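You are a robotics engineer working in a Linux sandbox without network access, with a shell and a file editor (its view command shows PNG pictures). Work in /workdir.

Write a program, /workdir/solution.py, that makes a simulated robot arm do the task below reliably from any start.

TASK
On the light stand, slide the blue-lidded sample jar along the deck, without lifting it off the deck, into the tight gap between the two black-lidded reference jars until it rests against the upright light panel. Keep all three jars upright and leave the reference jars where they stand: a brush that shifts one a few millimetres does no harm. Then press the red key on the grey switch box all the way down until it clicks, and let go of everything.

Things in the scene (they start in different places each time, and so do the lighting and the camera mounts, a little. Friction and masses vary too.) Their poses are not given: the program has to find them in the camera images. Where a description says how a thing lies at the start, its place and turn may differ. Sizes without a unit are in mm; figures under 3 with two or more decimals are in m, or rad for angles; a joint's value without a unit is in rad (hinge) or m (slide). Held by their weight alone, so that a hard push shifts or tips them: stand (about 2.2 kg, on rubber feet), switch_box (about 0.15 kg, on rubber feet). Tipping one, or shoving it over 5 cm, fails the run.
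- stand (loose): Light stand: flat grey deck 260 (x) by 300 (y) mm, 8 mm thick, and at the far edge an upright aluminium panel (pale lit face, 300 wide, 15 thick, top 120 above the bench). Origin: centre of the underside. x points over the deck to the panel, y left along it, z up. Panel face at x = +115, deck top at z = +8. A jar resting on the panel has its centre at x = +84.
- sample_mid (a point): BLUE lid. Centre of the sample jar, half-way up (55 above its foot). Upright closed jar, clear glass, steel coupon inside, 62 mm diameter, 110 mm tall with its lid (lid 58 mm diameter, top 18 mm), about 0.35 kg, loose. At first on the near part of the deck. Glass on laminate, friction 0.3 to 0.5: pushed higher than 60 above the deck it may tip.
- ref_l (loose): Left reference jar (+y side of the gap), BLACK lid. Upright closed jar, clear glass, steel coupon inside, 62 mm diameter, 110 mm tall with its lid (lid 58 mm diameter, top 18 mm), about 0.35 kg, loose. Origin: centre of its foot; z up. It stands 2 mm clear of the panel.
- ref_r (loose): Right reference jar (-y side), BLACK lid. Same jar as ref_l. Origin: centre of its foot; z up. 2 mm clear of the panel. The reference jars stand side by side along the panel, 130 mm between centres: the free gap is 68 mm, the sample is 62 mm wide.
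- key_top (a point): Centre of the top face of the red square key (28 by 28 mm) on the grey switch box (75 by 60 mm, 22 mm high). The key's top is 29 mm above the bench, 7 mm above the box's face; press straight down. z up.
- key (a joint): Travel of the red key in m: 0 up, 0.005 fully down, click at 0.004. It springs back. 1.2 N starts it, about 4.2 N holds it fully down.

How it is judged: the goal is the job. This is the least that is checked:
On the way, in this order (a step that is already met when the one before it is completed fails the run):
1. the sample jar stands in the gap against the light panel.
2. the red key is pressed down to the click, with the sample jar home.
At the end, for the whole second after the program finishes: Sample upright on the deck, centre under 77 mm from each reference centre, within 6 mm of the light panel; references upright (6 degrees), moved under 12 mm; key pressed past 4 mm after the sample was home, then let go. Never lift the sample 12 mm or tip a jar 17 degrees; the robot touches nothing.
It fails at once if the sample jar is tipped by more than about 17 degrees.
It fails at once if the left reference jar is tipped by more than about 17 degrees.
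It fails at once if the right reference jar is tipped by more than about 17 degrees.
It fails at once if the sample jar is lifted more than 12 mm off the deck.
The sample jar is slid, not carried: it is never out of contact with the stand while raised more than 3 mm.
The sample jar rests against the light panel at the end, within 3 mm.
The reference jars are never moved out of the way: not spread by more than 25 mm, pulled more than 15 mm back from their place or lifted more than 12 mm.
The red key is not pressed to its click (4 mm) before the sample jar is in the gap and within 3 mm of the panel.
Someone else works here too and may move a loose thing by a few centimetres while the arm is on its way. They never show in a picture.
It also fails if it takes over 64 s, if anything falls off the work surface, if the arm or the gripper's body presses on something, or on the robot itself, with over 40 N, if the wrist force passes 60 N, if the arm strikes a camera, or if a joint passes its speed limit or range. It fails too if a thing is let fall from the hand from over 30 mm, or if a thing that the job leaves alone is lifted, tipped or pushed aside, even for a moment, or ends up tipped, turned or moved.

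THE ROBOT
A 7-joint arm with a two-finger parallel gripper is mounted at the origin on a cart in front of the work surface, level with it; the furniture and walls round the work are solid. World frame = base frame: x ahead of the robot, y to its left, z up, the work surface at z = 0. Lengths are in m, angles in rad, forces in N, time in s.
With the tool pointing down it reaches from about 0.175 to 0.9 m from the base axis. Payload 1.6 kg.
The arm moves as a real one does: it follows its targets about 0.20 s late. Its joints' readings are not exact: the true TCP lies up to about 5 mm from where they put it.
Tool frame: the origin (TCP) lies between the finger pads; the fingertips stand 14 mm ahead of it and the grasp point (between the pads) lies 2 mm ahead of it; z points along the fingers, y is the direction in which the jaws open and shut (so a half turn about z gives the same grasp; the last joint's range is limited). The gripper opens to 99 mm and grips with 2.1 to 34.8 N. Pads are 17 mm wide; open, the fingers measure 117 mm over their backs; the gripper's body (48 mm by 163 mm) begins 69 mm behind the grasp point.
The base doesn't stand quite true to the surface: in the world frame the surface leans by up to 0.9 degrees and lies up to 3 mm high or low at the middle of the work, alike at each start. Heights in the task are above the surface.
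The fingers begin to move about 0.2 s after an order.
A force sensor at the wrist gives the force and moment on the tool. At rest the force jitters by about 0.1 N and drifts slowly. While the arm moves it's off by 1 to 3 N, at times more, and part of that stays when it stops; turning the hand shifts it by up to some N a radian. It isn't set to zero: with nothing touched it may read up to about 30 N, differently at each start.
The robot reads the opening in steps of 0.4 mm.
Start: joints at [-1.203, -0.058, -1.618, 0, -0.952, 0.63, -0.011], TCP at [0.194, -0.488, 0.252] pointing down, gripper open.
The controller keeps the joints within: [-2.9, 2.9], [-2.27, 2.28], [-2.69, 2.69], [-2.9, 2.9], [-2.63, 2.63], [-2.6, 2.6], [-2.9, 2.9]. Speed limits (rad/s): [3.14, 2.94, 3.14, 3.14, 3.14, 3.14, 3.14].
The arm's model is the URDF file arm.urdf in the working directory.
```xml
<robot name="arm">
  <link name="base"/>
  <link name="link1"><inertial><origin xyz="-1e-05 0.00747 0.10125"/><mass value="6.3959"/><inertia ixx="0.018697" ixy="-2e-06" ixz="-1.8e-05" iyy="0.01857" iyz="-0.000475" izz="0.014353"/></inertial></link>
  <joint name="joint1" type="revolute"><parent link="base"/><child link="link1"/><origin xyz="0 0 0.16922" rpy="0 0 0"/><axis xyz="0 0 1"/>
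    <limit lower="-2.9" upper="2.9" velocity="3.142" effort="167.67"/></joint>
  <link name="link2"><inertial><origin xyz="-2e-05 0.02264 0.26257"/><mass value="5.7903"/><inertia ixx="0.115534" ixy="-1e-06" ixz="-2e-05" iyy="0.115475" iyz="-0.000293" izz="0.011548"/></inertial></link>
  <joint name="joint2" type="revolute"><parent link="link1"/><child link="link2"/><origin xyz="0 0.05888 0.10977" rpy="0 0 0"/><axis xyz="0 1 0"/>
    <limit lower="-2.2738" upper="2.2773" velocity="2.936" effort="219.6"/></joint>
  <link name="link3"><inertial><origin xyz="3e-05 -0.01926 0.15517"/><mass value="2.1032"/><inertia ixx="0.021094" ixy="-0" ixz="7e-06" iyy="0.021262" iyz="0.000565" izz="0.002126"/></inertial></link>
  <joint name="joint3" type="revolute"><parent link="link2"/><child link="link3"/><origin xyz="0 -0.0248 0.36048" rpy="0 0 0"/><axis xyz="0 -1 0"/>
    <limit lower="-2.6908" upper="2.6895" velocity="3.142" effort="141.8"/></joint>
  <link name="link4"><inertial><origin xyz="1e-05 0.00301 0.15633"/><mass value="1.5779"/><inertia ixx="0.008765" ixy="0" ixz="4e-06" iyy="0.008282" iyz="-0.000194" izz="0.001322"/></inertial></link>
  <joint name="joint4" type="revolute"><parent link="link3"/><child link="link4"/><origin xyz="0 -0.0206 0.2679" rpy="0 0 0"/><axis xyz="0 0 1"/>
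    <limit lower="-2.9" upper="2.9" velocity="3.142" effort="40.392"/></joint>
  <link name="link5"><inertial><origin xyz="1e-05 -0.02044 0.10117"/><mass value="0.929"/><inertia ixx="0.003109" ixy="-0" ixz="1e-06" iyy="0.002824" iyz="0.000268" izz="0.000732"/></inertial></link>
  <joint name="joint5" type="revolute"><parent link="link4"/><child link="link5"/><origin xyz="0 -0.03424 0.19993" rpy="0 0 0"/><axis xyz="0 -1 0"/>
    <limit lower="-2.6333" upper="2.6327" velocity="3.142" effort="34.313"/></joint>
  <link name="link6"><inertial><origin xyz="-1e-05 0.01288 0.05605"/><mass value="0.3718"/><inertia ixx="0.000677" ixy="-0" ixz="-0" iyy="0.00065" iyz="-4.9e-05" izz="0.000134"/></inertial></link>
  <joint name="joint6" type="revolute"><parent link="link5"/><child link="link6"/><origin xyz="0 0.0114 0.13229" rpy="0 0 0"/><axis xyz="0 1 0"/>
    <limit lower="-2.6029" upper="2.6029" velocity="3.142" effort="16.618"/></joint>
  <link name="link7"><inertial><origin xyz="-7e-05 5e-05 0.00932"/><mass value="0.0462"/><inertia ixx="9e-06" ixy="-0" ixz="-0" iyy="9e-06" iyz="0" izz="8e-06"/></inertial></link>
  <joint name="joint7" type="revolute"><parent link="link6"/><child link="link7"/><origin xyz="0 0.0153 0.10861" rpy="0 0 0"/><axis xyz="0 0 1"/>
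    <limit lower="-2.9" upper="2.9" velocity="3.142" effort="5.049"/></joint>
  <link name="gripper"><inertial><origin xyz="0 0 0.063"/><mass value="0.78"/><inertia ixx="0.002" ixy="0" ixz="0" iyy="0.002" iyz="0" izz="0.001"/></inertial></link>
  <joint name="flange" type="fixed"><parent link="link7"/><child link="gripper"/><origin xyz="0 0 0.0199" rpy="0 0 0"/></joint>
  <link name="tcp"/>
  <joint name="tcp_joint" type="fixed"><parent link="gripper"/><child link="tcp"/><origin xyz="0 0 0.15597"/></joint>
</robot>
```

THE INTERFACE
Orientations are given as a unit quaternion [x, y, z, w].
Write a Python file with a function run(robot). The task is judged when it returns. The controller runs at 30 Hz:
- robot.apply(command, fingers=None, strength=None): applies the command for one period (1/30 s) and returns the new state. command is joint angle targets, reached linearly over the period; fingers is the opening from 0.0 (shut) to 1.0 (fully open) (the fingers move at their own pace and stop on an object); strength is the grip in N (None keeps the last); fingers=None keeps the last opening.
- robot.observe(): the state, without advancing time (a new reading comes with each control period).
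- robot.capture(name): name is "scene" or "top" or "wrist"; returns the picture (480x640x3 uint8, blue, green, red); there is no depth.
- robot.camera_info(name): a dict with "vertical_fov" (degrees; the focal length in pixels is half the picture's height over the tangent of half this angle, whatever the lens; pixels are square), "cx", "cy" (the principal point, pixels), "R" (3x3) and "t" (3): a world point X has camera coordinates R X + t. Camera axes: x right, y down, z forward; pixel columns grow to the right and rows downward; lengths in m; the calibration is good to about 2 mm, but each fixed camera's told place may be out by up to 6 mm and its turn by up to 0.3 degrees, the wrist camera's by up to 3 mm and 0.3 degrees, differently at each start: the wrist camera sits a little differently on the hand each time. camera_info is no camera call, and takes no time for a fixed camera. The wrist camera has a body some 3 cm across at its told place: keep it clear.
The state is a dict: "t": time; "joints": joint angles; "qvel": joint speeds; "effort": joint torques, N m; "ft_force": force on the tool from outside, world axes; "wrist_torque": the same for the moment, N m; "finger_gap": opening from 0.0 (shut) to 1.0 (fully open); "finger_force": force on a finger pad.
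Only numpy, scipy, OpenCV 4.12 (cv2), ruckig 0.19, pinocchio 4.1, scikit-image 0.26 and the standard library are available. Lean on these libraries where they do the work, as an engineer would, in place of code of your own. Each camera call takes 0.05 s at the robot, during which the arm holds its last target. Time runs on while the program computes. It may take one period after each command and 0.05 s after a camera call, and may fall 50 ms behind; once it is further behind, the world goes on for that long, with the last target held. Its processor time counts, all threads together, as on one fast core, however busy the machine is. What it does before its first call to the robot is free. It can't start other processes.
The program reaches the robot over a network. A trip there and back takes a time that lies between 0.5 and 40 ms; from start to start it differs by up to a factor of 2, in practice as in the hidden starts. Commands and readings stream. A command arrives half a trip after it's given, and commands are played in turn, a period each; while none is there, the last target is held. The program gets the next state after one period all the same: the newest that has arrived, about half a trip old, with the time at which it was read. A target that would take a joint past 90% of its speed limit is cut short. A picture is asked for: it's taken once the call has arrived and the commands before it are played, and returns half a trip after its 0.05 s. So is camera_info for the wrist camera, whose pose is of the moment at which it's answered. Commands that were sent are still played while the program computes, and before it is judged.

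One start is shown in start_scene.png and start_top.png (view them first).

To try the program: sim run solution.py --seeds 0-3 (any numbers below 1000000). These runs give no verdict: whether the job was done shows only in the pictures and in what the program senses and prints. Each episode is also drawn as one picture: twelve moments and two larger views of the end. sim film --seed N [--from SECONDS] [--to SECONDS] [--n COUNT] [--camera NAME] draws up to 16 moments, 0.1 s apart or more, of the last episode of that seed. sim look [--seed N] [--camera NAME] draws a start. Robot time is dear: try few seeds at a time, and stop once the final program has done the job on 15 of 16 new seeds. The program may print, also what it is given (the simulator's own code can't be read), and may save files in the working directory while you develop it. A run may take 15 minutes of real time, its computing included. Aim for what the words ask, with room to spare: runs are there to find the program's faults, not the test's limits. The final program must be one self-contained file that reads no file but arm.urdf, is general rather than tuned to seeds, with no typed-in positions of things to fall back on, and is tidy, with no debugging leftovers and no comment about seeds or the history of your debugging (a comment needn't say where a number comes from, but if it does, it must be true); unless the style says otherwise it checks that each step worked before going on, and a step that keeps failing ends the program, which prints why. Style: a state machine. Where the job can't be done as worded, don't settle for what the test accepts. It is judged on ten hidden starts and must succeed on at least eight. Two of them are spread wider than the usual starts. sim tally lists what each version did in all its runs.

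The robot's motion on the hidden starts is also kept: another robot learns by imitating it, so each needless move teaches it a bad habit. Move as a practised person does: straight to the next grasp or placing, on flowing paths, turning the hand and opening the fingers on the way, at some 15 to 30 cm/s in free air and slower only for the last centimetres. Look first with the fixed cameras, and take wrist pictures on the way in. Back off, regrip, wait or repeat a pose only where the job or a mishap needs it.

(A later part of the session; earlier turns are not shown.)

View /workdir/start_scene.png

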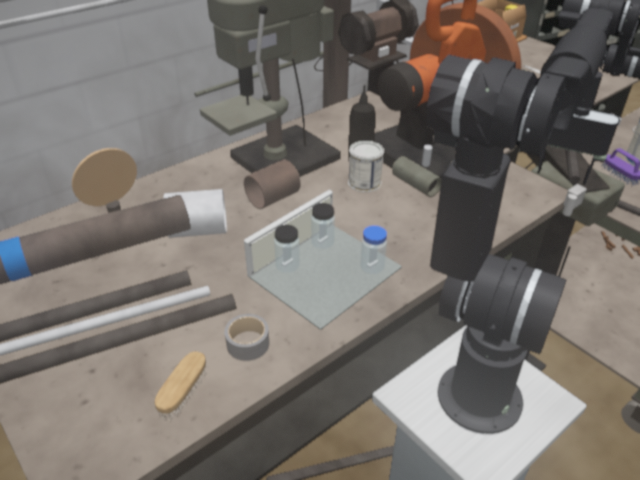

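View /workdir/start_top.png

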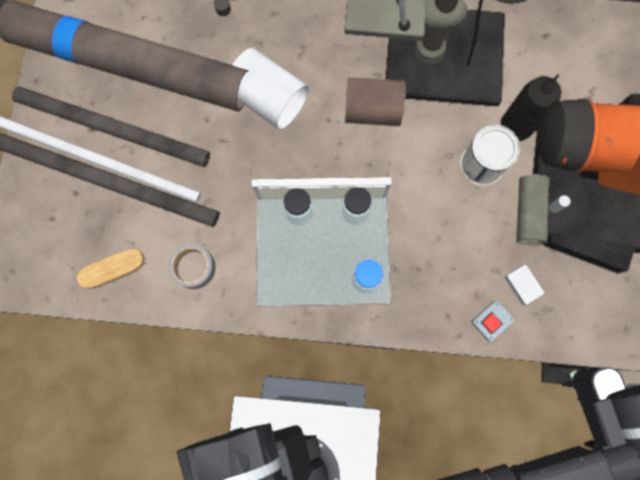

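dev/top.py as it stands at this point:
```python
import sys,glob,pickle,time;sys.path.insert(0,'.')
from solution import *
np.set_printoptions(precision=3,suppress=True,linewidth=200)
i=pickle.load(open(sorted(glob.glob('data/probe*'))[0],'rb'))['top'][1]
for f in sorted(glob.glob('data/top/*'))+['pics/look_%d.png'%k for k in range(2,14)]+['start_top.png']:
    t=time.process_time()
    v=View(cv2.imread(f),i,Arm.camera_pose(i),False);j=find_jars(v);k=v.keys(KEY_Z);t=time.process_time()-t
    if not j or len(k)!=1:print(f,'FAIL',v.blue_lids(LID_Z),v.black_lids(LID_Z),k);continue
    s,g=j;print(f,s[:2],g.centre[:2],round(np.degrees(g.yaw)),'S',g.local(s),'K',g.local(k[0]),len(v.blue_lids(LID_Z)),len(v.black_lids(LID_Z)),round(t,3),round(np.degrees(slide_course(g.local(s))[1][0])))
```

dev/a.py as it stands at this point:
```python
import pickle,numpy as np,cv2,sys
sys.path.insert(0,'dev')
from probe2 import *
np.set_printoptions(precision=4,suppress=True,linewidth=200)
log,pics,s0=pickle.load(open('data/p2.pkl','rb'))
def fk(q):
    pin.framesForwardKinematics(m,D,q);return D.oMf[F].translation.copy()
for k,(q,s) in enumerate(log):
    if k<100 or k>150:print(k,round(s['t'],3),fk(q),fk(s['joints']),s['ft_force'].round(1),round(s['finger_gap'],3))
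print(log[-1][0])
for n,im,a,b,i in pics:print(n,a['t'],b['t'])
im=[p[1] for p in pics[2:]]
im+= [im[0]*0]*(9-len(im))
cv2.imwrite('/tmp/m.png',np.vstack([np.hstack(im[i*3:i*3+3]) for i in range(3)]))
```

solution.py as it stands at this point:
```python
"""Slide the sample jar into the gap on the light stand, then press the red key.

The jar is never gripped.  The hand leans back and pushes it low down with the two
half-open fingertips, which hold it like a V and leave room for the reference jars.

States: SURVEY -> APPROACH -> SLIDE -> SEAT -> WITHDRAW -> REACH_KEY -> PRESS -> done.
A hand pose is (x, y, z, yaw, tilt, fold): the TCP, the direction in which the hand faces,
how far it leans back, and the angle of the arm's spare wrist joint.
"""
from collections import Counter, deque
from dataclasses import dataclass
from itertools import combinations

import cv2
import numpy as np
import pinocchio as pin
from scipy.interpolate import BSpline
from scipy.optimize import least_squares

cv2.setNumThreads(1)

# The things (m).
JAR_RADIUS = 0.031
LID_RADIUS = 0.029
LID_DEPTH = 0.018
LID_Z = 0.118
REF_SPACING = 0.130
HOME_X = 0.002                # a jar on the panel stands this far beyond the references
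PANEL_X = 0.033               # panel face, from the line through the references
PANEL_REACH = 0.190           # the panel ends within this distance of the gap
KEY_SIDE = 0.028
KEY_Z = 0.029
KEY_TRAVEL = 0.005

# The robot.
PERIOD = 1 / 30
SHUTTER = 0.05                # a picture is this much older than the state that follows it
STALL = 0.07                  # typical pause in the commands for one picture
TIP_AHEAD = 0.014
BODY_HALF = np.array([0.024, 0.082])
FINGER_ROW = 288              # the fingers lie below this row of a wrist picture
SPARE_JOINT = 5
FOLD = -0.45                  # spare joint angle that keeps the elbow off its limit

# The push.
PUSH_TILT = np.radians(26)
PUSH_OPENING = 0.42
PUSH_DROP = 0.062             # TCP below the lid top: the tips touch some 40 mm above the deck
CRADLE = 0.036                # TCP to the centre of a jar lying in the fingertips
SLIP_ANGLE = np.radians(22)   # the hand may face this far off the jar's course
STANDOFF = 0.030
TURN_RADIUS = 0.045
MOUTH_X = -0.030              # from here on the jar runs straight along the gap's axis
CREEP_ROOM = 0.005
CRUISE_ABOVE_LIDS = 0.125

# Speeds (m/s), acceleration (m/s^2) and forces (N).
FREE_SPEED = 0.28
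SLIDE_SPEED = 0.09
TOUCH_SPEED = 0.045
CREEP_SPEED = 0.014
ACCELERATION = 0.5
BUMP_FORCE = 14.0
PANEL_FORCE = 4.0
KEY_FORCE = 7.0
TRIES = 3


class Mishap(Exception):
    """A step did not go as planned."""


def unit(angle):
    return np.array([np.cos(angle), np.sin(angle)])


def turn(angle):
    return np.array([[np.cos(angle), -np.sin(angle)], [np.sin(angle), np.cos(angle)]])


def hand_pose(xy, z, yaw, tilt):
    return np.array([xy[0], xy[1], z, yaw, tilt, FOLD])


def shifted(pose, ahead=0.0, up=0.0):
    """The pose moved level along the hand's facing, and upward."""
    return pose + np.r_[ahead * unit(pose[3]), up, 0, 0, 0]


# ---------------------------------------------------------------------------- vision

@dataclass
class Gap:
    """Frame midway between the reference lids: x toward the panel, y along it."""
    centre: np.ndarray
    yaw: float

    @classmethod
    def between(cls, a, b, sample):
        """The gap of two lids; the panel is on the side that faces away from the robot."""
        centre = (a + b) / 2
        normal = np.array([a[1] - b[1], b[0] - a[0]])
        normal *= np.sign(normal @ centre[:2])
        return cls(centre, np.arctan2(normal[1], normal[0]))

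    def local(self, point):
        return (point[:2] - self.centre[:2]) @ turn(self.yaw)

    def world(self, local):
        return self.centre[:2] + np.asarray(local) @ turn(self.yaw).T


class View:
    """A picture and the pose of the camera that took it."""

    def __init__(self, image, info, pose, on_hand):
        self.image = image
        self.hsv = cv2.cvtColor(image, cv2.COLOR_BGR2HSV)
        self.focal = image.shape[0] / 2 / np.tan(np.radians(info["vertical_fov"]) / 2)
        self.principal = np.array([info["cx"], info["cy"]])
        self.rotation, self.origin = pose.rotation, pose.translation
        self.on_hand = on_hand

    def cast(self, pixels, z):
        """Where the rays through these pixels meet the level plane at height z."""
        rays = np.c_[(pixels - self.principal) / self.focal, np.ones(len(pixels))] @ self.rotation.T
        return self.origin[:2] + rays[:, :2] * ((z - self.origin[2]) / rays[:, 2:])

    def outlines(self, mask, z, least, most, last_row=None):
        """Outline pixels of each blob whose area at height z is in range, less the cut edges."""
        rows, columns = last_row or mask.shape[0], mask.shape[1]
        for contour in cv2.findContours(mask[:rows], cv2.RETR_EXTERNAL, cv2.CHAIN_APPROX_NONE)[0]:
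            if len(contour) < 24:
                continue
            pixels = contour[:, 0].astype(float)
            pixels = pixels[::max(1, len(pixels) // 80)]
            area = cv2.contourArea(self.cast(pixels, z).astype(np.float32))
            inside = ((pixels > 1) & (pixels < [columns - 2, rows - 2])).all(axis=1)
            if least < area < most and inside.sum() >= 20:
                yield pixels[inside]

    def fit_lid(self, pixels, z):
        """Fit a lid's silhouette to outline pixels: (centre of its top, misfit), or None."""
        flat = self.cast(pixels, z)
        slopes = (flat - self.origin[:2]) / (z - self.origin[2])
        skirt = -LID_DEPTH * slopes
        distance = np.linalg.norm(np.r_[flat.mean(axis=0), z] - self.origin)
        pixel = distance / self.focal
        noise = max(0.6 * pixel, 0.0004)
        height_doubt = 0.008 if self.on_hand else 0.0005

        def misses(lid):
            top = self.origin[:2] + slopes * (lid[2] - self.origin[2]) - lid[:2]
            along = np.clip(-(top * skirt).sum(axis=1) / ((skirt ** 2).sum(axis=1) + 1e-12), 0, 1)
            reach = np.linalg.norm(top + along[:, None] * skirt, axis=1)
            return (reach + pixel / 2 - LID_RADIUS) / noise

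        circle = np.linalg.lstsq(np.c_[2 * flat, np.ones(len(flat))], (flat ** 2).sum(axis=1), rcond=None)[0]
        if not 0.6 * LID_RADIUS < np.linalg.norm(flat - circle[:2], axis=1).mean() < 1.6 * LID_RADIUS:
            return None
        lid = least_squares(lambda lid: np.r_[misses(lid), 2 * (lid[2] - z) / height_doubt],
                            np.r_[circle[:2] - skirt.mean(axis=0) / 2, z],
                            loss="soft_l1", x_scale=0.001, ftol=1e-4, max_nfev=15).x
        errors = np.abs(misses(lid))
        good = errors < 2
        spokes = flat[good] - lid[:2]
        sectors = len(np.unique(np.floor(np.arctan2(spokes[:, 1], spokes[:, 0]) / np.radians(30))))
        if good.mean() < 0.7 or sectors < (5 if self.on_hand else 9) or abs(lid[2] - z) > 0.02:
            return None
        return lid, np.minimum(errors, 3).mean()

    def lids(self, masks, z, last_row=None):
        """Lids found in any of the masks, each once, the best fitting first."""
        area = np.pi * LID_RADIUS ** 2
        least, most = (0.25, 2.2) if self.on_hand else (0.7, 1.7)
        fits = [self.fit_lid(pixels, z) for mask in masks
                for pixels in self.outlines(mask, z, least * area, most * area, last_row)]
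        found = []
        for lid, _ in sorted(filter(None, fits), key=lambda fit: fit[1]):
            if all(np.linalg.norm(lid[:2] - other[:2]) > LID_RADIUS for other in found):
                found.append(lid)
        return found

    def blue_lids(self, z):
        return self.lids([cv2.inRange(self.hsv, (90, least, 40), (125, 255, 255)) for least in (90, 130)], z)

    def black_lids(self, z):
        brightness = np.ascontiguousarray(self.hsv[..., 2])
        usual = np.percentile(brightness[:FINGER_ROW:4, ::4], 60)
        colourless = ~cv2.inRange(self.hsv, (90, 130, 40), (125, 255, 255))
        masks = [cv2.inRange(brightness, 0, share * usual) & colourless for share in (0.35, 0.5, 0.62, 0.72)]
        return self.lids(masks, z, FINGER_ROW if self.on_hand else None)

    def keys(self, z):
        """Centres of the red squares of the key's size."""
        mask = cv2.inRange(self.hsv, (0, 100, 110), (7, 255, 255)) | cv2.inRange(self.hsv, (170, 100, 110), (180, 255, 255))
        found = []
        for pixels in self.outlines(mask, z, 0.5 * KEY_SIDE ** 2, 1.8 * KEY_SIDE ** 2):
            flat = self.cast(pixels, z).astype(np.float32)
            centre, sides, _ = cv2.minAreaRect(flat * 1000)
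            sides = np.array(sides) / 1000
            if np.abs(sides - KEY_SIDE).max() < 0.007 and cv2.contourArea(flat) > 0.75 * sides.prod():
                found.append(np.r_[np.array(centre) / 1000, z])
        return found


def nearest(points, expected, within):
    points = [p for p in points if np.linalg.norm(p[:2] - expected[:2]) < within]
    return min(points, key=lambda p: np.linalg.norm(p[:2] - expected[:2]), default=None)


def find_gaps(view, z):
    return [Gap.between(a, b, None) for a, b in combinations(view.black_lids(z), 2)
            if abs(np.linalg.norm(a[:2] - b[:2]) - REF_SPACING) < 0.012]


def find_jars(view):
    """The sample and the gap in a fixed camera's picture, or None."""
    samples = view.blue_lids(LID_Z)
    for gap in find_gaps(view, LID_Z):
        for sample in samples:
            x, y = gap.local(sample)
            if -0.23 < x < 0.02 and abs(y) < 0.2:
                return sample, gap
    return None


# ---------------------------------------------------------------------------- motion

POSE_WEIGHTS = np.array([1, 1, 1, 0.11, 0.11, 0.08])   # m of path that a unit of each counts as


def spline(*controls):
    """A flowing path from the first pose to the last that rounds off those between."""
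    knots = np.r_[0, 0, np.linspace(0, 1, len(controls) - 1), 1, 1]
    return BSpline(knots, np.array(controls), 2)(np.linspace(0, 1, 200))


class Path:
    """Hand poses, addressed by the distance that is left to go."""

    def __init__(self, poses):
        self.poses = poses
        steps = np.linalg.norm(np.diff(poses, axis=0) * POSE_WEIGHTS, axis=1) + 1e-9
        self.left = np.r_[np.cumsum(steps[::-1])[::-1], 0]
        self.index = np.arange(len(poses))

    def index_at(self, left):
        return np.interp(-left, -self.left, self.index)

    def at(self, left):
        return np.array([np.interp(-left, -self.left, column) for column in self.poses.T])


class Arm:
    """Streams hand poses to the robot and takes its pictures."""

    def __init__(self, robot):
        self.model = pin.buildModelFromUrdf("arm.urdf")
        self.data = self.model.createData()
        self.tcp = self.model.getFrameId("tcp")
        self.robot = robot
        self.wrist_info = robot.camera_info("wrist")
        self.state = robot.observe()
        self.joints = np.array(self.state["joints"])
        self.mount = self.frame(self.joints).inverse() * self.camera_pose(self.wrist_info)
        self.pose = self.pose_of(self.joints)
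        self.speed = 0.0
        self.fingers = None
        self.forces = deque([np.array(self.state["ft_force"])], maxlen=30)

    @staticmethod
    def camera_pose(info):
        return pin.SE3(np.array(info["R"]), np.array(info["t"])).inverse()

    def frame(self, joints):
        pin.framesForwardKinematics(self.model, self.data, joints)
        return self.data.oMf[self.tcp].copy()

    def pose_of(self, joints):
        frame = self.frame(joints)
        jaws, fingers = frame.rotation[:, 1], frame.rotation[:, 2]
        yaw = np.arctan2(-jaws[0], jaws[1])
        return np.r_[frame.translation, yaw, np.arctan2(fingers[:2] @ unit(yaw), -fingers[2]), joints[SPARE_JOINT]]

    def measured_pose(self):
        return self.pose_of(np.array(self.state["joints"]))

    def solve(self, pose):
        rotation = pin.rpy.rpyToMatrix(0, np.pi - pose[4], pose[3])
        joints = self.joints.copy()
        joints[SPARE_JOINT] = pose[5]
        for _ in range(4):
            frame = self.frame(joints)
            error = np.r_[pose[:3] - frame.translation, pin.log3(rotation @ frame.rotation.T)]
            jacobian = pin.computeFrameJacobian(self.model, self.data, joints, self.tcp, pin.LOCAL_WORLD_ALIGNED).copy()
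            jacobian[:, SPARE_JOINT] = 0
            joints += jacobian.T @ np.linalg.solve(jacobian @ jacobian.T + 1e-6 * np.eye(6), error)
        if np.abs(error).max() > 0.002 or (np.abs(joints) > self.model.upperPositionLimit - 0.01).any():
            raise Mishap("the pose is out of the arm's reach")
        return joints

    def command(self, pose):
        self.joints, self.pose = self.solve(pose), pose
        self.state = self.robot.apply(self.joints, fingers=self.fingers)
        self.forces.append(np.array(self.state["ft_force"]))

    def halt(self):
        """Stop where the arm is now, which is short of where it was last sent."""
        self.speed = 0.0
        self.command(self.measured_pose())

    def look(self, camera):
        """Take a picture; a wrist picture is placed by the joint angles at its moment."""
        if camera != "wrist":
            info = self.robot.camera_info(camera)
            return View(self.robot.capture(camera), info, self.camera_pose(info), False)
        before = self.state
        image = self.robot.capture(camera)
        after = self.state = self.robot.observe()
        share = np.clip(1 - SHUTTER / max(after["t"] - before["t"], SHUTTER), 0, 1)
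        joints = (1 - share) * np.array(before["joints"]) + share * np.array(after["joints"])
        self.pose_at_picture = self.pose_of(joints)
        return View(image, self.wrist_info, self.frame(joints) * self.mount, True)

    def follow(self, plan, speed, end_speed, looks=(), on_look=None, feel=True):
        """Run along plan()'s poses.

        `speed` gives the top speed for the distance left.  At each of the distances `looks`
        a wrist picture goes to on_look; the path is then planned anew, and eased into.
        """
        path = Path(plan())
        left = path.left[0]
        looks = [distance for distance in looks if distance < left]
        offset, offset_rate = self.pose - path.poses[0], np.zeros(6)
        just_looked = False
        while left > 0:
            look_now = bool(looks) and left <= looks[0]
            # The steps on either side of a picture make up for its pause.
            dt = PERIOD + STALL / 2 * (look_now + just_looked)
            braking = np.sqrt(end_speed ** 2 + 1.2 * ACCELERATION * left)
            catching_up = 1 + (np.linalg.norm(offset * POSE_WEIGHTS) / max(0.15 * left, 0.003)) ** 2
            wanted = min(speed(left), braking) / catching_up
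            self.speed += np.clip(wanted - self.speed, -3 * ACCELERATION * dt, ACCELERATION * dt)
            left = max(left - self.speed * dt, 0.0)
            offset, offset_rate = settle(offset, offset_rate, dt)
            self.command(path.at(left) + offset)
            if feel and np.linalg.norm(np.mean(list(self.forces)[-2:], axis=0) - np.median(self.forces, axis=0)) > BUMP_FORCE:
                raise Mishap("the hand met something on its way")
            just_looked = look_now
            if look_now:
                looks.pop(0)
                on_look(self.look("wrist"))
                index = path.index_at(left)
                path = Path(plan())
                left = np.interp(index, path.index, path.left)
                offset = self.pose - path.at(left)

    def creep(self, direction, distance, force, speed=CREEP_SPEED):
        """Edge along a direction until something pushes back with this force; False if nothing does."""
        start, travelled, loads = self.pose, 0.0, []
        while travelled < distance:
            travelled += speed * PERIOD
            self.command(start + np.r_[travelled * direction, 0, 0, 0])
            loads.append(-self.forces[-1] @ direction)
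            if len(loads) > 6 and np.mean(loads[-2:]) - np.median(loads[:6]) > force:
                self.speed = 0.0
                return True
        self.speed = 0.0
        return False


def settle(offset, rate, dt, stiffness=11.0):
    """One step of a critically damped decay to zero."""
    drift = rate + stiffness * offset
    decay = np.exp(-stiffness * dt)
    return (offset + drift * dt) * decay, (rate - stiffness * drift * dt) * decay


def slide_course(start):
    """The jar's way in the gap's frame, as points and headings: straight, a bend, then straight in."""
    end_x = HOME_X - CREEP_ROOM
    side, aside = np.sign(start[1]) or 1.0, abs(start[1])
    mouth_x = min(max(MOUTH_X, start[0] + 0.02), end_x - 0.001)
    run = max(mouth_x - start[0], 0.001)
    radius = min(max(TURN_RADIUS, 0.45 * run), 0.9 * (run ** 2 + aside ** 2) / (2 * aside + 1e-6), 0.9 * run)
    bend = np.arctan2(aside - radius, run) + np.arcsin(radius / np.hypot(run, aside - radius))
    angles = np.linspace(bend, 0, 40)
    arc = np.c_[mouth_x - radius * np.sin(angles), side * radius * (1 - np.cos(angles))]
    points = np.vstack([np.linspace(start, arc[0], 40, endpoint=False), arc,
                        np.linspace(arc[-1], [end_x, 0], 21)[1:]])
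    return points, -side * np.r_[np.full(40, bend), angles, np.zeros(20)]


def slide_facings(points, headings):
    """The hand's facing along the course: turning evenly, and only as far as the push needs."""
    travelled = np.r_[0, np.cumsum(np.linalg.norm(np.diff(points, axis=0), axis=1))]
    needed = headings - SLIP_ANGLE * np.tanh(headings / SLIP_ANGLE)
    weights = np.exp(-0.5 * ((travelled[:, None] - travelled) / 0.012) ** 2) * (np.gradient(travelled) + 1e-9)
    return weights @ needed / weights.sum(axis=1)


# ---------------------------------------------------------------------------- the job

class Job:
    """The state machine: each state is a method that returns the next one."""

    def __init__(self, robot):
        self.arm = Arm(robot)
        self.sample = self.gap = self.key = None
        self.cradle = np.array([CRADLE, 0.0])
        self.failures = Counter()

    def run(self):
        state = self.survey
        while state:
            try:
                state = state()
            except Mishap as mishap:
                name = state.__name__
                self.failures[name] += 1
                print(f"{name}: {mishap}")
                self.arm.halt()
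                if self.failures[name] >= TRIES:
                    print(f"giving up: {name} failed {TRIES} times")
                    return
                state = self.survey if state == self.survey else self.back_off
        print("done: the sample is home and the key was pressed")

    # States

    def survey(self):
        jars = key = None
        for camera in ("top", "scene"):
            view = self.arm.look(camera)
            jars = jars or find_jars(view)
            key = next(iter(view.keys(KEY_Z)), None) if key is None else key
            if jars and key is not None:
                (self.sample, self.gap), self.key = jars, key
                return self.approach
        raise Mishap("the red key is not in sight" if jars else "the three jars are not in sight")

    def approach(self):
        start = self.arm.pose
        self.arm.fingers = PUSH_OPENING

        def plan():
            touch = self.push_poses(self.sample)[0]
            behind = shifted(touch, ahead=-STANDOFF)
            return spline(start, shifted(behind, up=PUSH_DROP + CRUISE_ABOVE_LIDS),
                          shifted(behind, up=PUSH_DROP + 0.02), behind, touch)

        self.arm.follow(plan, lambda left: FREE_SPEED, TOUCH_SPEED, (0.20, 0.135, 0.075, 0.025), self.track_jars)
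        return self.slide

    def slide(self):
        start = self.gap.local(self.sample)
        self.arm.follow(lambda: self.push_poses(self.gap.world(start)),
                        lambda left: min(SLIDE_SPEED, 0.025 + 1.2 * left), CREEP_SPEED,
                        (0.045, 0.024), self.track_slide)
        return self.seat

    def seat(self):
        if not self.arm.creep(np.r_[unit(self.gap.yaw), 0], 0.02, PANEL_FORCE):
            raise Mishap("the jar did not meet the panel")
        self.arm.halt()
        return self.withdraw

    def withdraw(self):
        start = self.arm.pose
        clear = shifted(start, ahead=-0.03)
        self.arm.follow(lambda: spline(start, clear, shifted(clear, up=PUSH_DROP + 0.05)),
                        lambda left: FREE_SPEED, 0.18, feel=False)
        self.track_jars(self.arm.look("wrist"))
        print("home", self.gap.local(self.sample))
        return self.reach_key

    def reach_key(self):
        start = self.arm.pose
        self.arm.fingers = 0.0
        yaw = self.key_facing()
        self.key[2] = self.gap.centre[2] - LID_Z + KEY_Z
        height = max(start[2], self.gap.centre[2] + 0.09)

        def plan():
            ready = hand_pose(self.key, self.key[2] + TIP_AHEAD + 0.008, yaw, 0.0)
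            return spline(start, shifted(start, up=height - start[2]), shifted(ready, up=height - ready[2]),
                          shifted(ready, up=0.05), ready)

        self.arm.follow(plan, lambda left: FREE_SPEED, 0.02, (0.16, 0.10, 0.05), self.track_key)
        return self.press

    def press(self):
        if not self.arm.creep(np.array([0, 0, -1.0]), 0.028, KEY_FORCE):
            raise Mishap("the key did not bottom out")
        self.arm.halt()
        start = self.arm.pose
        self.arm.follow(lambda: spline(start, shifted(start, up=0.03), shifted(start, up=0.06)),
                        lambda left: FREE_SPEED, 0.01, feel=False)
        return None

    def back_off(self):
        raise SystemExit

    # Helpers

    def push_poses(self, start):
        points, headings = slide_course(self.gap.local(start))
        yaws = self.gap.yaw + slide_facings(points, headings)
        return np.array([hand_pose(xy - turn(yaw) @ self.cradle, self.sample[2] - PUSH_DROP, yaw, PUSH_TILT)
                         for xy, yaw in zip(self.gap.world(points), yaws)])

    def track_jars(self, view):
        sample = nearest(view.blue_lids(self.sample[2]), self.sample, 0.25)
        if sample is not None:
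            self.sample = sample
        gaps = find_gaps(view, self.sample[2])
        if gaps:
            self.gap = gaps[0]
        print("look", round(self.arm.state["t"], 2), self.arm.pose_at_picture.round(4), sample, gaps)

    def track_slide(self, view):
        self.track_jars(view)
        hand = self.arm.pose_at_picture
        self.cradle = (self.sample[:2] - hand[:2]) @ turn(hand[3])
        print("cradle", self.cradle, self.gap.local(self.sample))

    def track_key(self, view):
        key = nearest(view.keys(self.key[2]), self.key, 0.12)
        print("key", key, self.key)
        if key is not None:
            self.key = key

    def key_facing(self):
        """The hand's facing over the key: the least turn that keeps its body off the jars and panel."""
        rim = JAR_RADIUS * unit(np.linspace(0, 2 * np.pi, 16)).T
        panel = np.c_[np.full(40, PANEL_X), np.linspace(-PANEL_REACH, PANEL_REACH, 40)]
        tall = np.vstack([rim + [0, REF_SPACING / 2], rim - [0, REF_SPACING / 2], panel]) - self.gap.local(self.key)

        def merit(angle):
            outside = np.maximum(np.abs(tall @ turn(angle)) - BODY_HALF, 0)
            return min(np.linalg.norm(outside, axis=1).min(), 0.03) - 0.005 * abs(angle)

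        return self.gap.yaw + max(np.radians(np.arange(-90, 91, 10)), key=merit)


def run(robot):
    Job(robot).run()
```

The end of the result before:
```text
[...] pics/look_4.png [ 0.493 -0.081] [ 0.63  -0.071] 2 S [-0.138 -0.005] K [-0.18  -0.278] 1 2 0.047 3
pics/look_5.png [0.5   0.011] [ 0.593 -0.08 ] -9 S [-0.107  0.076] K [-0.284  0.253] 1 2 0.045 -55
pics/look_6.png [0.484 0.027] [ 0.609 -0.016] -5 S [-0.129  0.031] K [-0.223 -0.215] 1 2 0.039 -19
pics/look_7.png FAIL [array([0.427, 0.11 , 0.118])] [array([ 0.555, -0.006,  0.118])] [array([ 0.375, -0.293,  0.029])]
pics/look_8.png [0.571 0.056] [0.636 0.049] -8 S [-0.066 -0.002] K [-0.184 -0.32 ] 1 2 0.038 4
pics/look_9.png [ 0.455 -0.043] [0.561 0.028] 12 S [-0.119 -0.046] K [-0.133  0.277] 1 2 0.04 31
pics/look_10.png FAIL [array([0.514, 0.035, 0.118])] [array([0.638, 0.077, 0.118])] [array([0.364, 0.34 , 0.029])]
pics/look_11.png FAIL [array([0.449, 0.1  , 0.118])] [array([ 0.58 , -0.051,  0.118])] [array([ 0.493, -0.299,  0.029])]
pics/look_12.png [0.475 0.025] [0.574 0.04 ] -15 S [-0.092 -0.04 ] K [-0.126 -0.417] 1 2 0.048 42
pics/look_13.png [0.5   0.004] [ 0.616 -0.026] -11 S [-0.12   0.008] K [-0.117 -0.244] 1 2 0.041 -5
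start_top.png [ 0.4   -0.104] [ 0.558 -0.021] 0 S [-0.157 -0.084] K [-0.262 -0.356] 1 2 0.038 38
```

```bash
cd /workdir; python3 -c "
import cv2,numpy as np
B={20:(230,140),22:(255,135),31:(300,165),41:(245,130),42:(245,155),52:(310,125),54:(275,145),39:(295,115)}
o=[]
for s,(x,y) in B.items():
    im=cv2.imread(f'data/top/{s}.png');o.append(cv2.resize(im[y:y+70,x:x+130],None,fx=6,fy=6,interpolation=cv2.INTER_NEAREST));print(s,np.percentile(im.max(2)[:288],60))
cv2.imwrite('/tmp/m.png',np.vstack([np.hstack(o[i*2:i*2+2]) for i in range(4)]))"
```

View /tmp/m.png

```text
20 156.0
22 157.0
31 151.0
41 171.0
42 158.0
52 172.0
54 160.0
39 169.0
```

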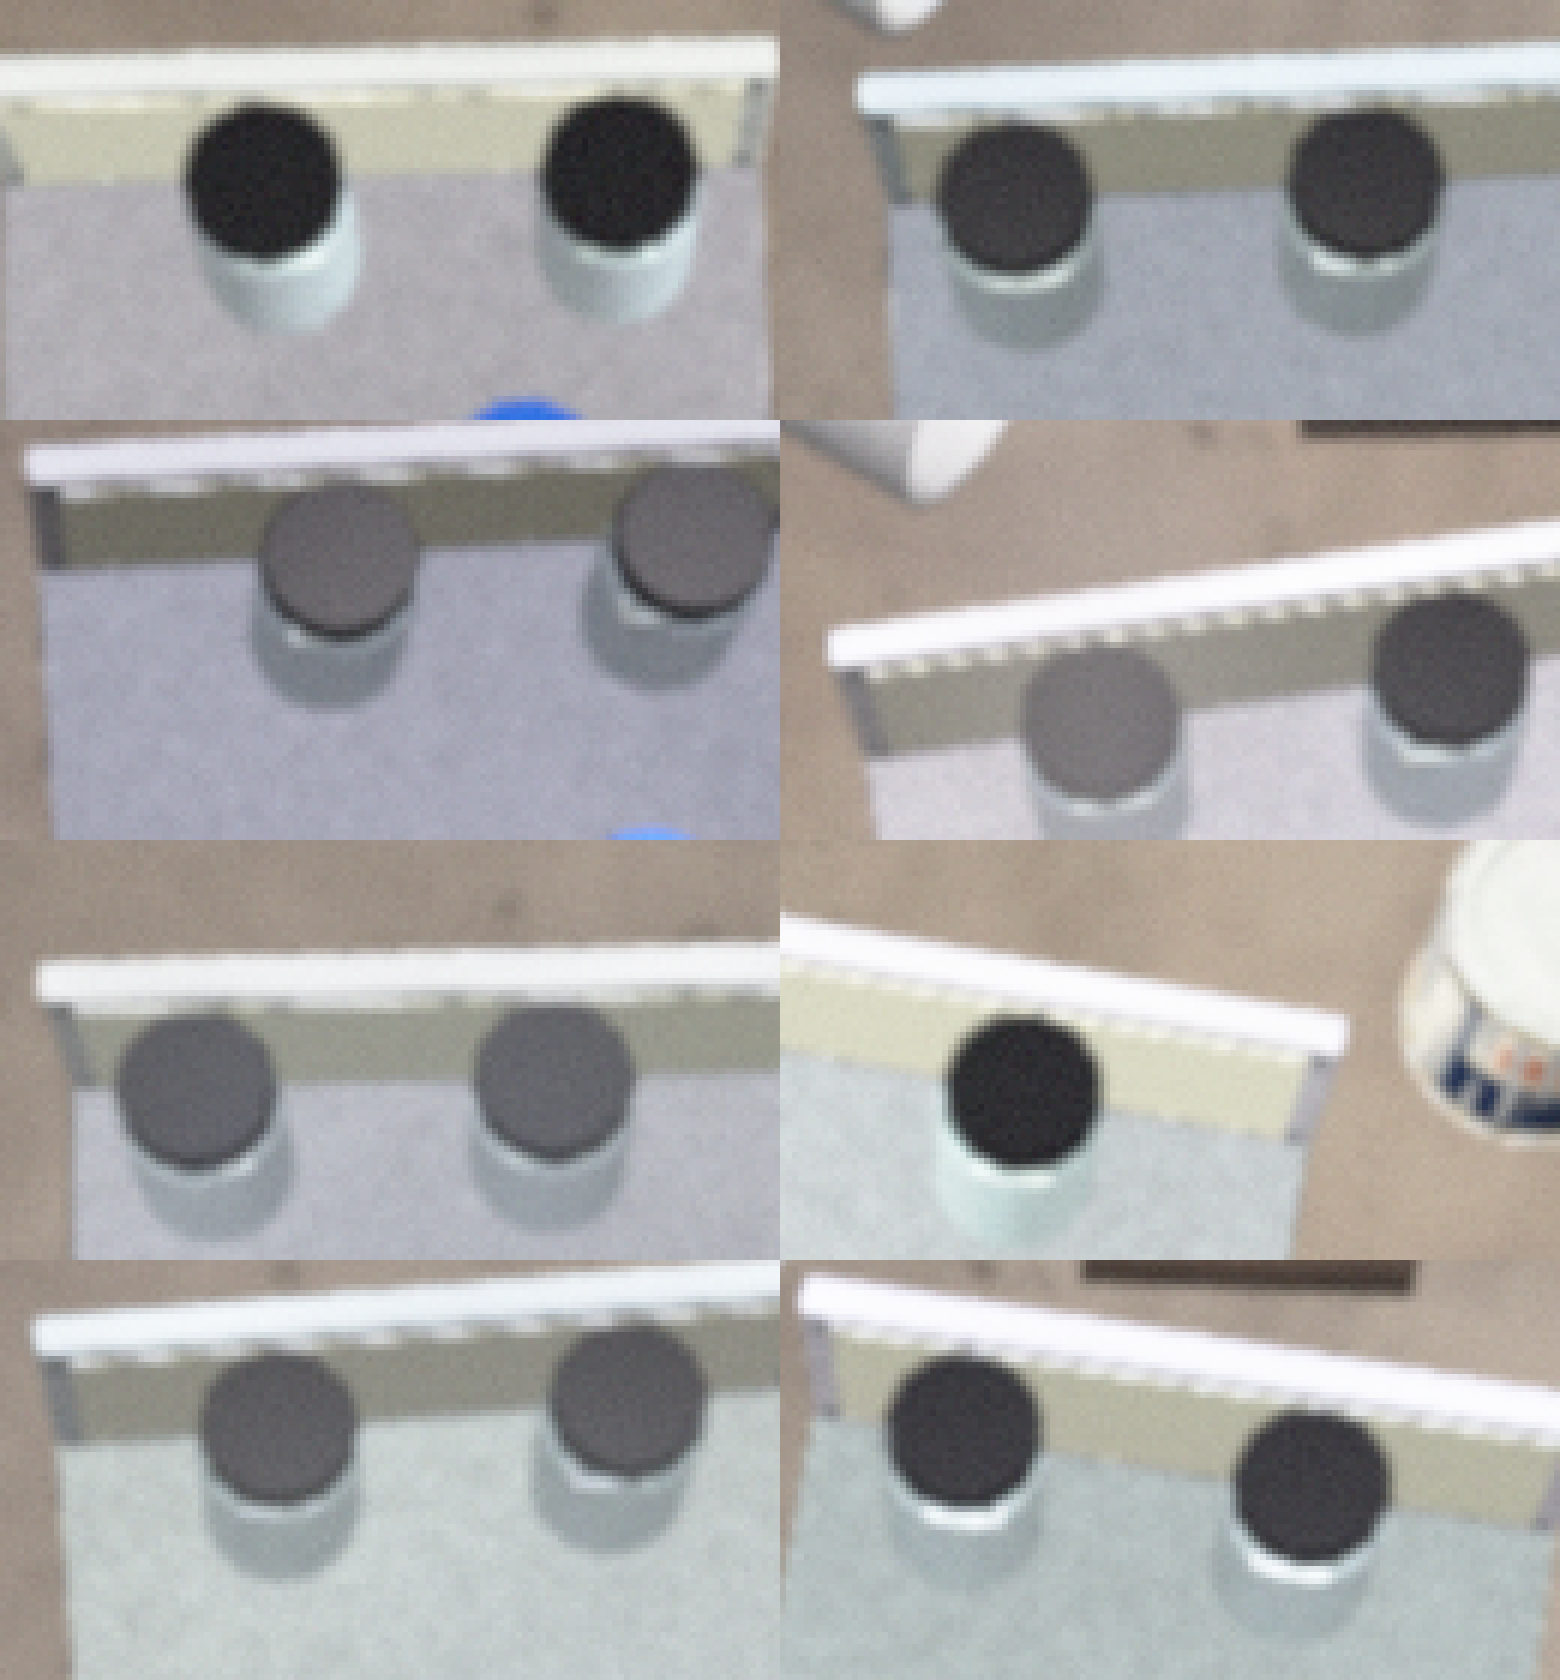

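```bash
cd /workdir; python3 - <<'E'
s=open('solution.py').read()
a=s.index('    def fit_lid');b=s.index('    def keys(self')
s=s[:a]+'''    def fit_lid(self, pixels, z):
        """Fit a lid's silhouette to outline pixels: the centre of its top, or None if it is no lid."""
        flat = self.cast(pixels, z)
        circle = np.linalg.lstsq(np.c_[2 * flat, np.ones(len(flat))], (flat ** 2).sum(axis=1), rcond=None)[0][:2]
        radii = np.linalg.norm(flat - circle, axis=1)
        if not 0.7 * LID_RADIUS < radii.mean() < 1.6 * LID_RADIUS or radii.std() > 0.2 * LID_RADIUS:
            return None
        slopes = (flat - self.origin[:2]) / (z - self.origin[2])
        skirt = -LID_DEPTH * slopes
        pixel = np.linalg.norm(np.r_[circle, z] - self.origin) / self.focal
        noise = max(0.5 * pixel, 0.0004)

        def unpack(guess):
            """Close up, the lid's apparent size gives its height; from afar, only the blur of its edge."""
            if self.on_hand:
                return np.r_[guess[:2], z + guess[2]], LID_RADIUS - pixel / 2
            return np.r_[guess[:2], z], LID_RADIUS - pixel / 2 + guess[2] * 0.15

        def misses(guess):
            lid, radius = unpack(guess)
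            top = self.origin[:2] + slopes * (lid[2] - self.origin[2]) - lid[:2]
            along = np.clip(-(top * skirt).sum(axis=1) / ((skirt ** 2).sum(axis=1) + 1e-12), 0, 1)
            return (np.linalg.norm(top + along[:, None] * skirt, axis=1) - radius) / noise

        best = least_squares(lambda guess: np.r_[misses(guess), guess[2] / 0.004],
                             np.r_[circle - skirt.mean(axis=0) / 2, 0.0],
                             loss="soft_l1", x_scale=0.001, ftol=1e-4, max_nfev=15).x
        good = np.abs(misses(best)) < 2
        spokes = flat[good] - best[:2]
        sectors = len(np.unique(np.floor(np.arctan2(spokes[:, 1], spokes[:, 0]) / np.radians(30))))
        if good.mean() < 0.8 or sectors < (5 if self.on_hand else 9) or abs(best[2]) > 0.022:
            return None
        return unpack(best)[0]

    def lids(self, masks, z, last_row=None):
        """The lids that show in any of the masks, each once."""
        area = np.pi * LID_RADIUS ** 2
        least, most = (0.25, 2.4) if self.on_hand else (0.65, 1.8)
        found = []
        for mask in masks:
            for pixels in self.outlines(mask, z, least * area, most * area, last_row):
                if nearest(found, self.cast(pixels, z).mean(axis=0), 1.3 * LID_RADIUS) is None:
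                    lid = self.fit_lid(pixels, z)
                    if lid is not None:
                        found.append(lid)
        return found

    def blue(self, saturation):
        return cv2.inRange(self.hsv, (88, saturation, 50), (125, 255, 255))

    def blue_lids(self, z):
        return self.lids(map(self.blue, (110, 80, 150)), z)

    def black_lids(self, z):
        """Glare can make a lid as bright as the yellowish panel, so yellow counts as light."""
        shade = cv2.GaussianBlur(cv2.transform(self.image, np.array([[-0.8, 1.8, 0.0]])), (3, 3), 0)
        shade[self.blue(130) > 0] = 255
        usual = np.percentile(self.image[:FINGER_ROW:4, ::4, 1], 60)
        masks = (cv2.inRange(shade, 0, share * usual) for share in (0.45, 0.3, 0.58, 0.68, 0.78, 0.88))
        return self.lids(masks, z, FINGER_ROW if self.on_hand else None)

'''+s[b:]
open('solution.py','w').write(s)
E
python3 dev/top.py | grep -c FAIL;python3 dev/top.py | awk '/FAIL/{print} !/FAIL/{printf "%s/%s/%s ", $(NF-3),$(NF-2),$(NF-1)}'
cat > dev/c.py <<'E'
import sys,glob,pickle,time;sys.path.insert(0,'.')
from solution import *
np.set_printoptions(precision=4,suppress=True,linewidth=200)
log,pics,s0=pickle.load(open('data/p2.pkl','rb'))
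class R:
    def camera_info(s,n):return pics[2][4]
    def observe(s):return s0
arm=Arm(R())
for n,im,a,b,i in pics:
    if n!='wrist':
        v=View(im,i,Arm.camera_pose(i),False);print(n,find_jars(v),v.keys(KEY_Z));continue
    for sh in (0,.3,1):
        q=a['joints']*(1-sh)+b['joints']*sh
        t=time.process_time();v=View(im,i,arm.frame(q)*arm.mount,True)
        print(round(b['t']-a['t'],3),sh,v.blue_lids(LID_Z),v.black_lids(LID_Z),v.keys(KEY_Z),round(time.process_time()-t,3))
E
python3 dev/c.py
```

```text
1
1/2/0.035 1/2/0.032 1/3/0.042 1/2/0.03 1/2/0.03 1/2/0.029 1/2/0.032 1/3/0.033 1/2/0.027 1/2/0.035 1/2/0.031 data/top/31.png FAIL [array([ 0.455, -0.189,  0.118])] [] [array([ 0.42 , -0.34 ,  0.029])]
1/2/0.031 1/2/0.03 1/2/0.026 1/3/0.03 1/2/0.032 1/2/0.031 1/2/0.033 1/2/0.032 1/3/0.033 1/2/0.033 1/2/0.036 1/2/0.028 1/2/0.028 1/2/0.031 1/2/0.028 1/2/0.029 1/2/0.027 1/3/0.03 1/3/0.03 1/2/0.03 1/2/0.033 1/2/0.034 1/2/0.029 1/2/0.027 1/3/0.035 1/3/0.036 1/2/0.029 1/2/0.031 1/2/0.03 1/2/0.025 1/2/0.032 1/3/0.031 1/3/0.032 1/3/0.032 1/3/0.033 1/3/0.036 1/3/0.03 1/2/0.027 1/2/0.028 1/2/0.026 1/2/0.029 1/2/0.026 1/2/0.027 1/2/0.026 1/2/0.031 1/2/0.03 1/2/0.032 1/2/0.027 1/2/0.028 top (array([ 0.4425, -0.0553,  0.118 ]), Gap(centre=array([0.6063, 0.0088, 0.118 ]), yaw=np.float64(-0.2467422997722847))) [array([ 0.4717, -0.3236,  0.029 ])]
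scene None [array([ 0.4545, -0.3167,  0.029 ])]
0.075 0 [] [] [array([ 0.4667, -0.3283,  0.029 ])] 0.004
0.075 0.3 [] [] [array([ 0.4721, -0.3184,  0.029 ])] 0.004
0.075 1 [] [] [array([ 0.4839, -0.2953,  0.029 ])] 0.004
0.067 0 [array([ 0.4397, -0.0545,  0.1153])] [array([ 0.5933, -0.0542,  0.1119])] [array([ 0.4634, -0.3254,  0.029 ])] 0.012
0.067 0.3 [array([ 0.441 , -0.0482,  0.1153])] [array([ 0.5947, -0.0456,  0.1127])] [array([ 0.4694, -0.319 ,  0.029 ])] 0.012
0.067 1 [array([ 0.4439, -0.0333,  0.1152])] [array([ 0.5975, -0.0255,  0.1147])] [array([ 0.4832, -0.304 ,  0.029 ])] 0.013
0.067 0 [array([ 0.4385, -0.0539,  0.1154])] [array([0.6202, 0.0749, 0.1175])] [array([ 0.4658, -0.3209,  0.029 ])] 0.029
0.067 0.3 [array([ 0.4395, -0.0516,  0.1154])] [array([0.6206, 0.0782, 0.1178])] [array([ 0.4683, -0.3186,  0.029 ])] 0.029
0.067 1 [array([ 0.4416, -0.0463,  0.1153])] [array([0.6213, 0.0857, 0.1185]), array([ 0.6014, -0.041 ,  0.1064])] [array([ 0.4742, -0.313 ,  0.029 ])] 0.018
0.075 0 [array([ 0.439 , -0.0523,  0.1157])] [array([0.6211, 0.0779, 0.1169])] [array([ 0.4681, -0.3166,  0.029 ])] 0.028
0.075 0.3 [array([ 0.439 , -0.0523,  0.1157])] [array([0.6211, 0.0779, 0.1169])] [array([ 0.4681, -0.3166,  0.029 ])] 0.029
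0.075 1 [array([ 0.439 , -0.0523,  0.1157])] [array([0.6211, 0.0779, 0.1169])] [array([ 0.4682, -0.3166,  0.029 ])] 0.029
0.067 0 [array([ 0.4392, -0.0525,  0.1188])] [array([ 0.5879, -0.0508,  0.1213])] [] 0.016
0.067 0.3 [array([ 0.4392, -0.0526,  0.1156])] [array([ 0.5865, -0.051 ,  0.1191])] [] 0.013
0.067 1 [array([ 0.4392, -0.0526,  0.1081])] [array([ 0.5864, -0.0511,  0.1118]), array([ 0.5787, -0.0518,  0.1191])] [] 0.024
0.075 0 [array([ 0.4392, -0.0529,  0.1174])] [] [] 0.009
0.075 0.3 [array([ 0.4392, -0.0529,  0.1174])] [] [] 0.009
0.075 1 [array([ 0.4391, -0.0529,  0.1174])] [] [] 0.009
scene None []
top (array([ 0.4423, -0.0553,  0.118 ]), Gap(centre=array([0.6063, 0.0089, 0.118 ]), yaw=np.float64(-0.24676100836715156))) [array([ 0.4719, -0.3237,  0.029 ])]
0.075 0 [array([ 0.4388, -0.0533,  0.1181])] [] [] 0.009
0.075 0.3 [array([ 0.4389, -0.0533,  0.1181])] [] [] 0.008
0.075 1 [array([ 0.4389, -0.0533,  0.1181])] [] [] 0.008
```

```bash
cd /workdir; cat >> dev/c.py <<'E'
o=[]
for k in (3,4,5,6):
    n,im,a,b,i=pics[k];v=View(im,i,arm.frame(a['joints']*.7+b['joints']*.3)*arm.mount,True)
    shade = cv2.GaussianBlur(cv2.transform(im, np.array([[-0.8, 1.8, 0.0]])), (3, 3), 0);shade[v.blue(130)>0]=255
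    usual = np.percentile(im[:FINGER_ROW:4, ::4, 1], 60);print(usual)
    c=im.copy()
    for px in v.outlines(cv2.inRange(shade,0,.45*usual),.118,1e-4,1,FINGER_ROW):
        for p in px.astype(int):c[p[1],p[0]]=(0,0,255)
    o.append(cv2.resize(c[:130,:400],None,fx=3.5,fy=3.5,interpolation=cv2.INTER_NEAREST))
cv2.imwrite('/tmp/m.png',np.vstack(o))
E
python3 dev/c.py | tail -4
```

View /tmp/m.png

```text
141.0
136.0
135.0
136.0
```

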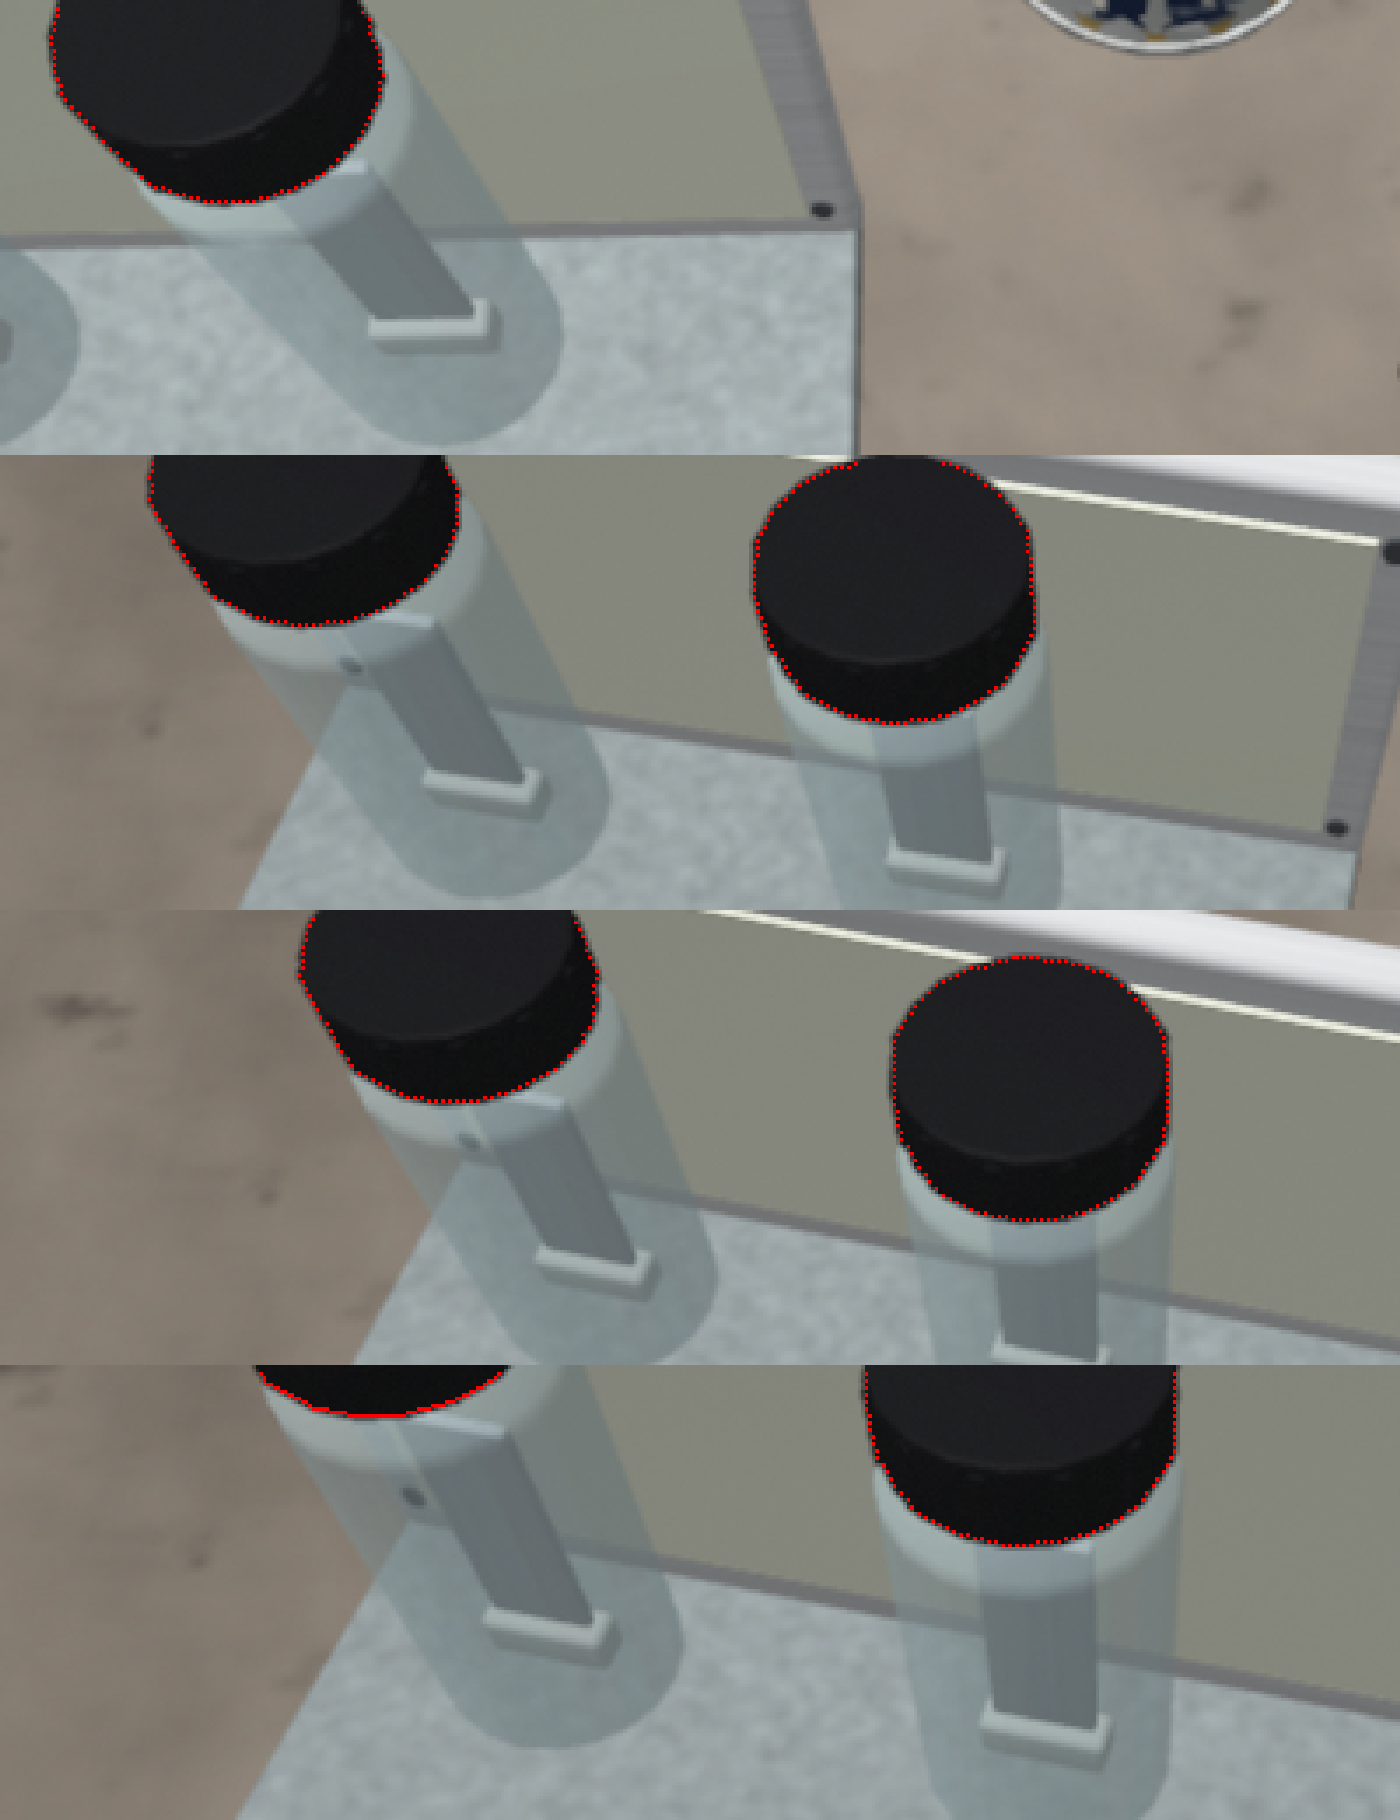

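```bash
cd /workdir; cat > dev/d.py <<'E'
exec(open('dev/c.py').read().split('for n,im,a,b,i in pics')[0])
obs=[];L0=np.array([[.439,-.053,.118],[.621,.078,.118],[.59,-.05,.118]])
for k in (4,5,6,7,10):
    n,im,a,b,i=pics[k];v=View(im,i,arm.frame(a['joints']*.7+b['joints']*.3)*arm.mount,True)
    shade = cv2.GaussianBlur(cv2.transform(im, np.array([[-0.8, 1.8, 0.0]])), (3, 3), 0);shade[v.blue(130)>0]=255
    for mk,lr in ((cv2.inRange(shade,0,75),FINGER_ROW),(v.blue(110),None)):
      for px in v.outlines(mk,.118,1e-3,1,lr):
        c=v.cast(px,.118).mean(0);d=np.linalg.norm(L0[:,:2]-c,axis=1)
        if d.min()<.04:obs.append((v,px,d.argmin(),k))
def res(p,split=False):
    L=p[:9].reshape(3,3);r,dep,k1,ch,e=p[9:];out=[]
    for v,px,j,k in obs:
        u=(px-v.principal)/v.focal;u=u*(1+k1*(u**2).sum(1,keepdims=True));px=u*v.focal+v.principal
        zs=np.linspace(0,1,25);best=[]
        for s in zs:
            rr=r-max(0,ch-s*dep)
            best.append(np.linalg.norm(v.cast(px,L[j,2]-s*dep)-L[j,:2],axis=1)-rr)
        pix=np.linalg.norm(L[j]-v.origin)/v.focal
        out.append((np.min(best,0)+e*pix)*1000)
    return out if split else np.concatenate(out+[[(np.linalg.norm(L[1,:2]-L[2,:2])-.13)*1e4,(L[1,2]-L[2,2])*500]])
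p0=np.r_[L0.ravel(),.029,.018,0,0.0005,.5]
for free in ([9,10],[9,10,11],[9,10,11,12,13]):
    idx=list(range(9))+free
    def f(x):
        p=p0.copy();p[idx]=x;return res(p)
    s=least_squares(f,p0[idx],x_scale='jac');p=p0.copy();p[idx]=s.x
    print(p,np.std(s.fun),[(o[3],o[2],round(float(np.sqrt(np.mean(r**2))),2)) for o,r in zip(obs,res(p,True))])
# straightness of the bench edge
im=pics[2][1]
E
python3 dev/d.py
```

```text
[ 0.4374 -0.053   0.1198  0.6158  0.0755  0.1192  0.5849 -0.0508  0.1181  0.0289  0.0152  0.      0.0005  0.5   ] 0.483240527069225 [(4, np.int64(2), 0.51), (4, np.int64(1), 0.41), (4, np.int64(0), 0.59), (5, np.int64(2), 0.35), (5, np.int64(1), 0.46), (5, np.int64(0), 0.46), (6, np.int64(2), 0.54), (6, np.int64(0), 0.45), (7, np.int64(0), 0.44), (10, np.int64(0), 0.58)]
[ 0.4375 -0.0531  0.1193  0.6173  0.0755  0.1151  0.5861 -0.0507  0.1155  0.0289  0.0145 -0.022   0.0005  0.5   ] 0.4577865570607437 [(4, np.int64(2), 0.44), (4, np.int64(1), 0.29), (4, np.int64(0), 0.59), (5, np.int64(2), 0.33), (5, np.int64(1), 0.32), (5, np.int64(0), 0.46), (6, np.int64(2), 0.56), (6, np.int64(0), 0.44), (7, np.int64(0), 0.45), (10, np.int64(0), 0.59)]
[ 0.4376 -0.053   0.1186  0.6172  0.0754  0.1145  0.5859 -0.0507  0.1151  0.029   0.014  -0.0224 -0.      0.6399] 0.45909659909217715 [(4, np.int64(2), 0.44), (4, np.int64(1), 0.3), (4, np.int64(0), 0.59), (5, np.int64(2), 0.34), (5, np.int64(1), 0.32), (5, np.int64(0), 0.46), (6, np.int64(2), 0.56), (6, np.int64(0), 0.44), (7, np.int64(0), 0.44), (10, np.int64(0), 0.59)]
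```

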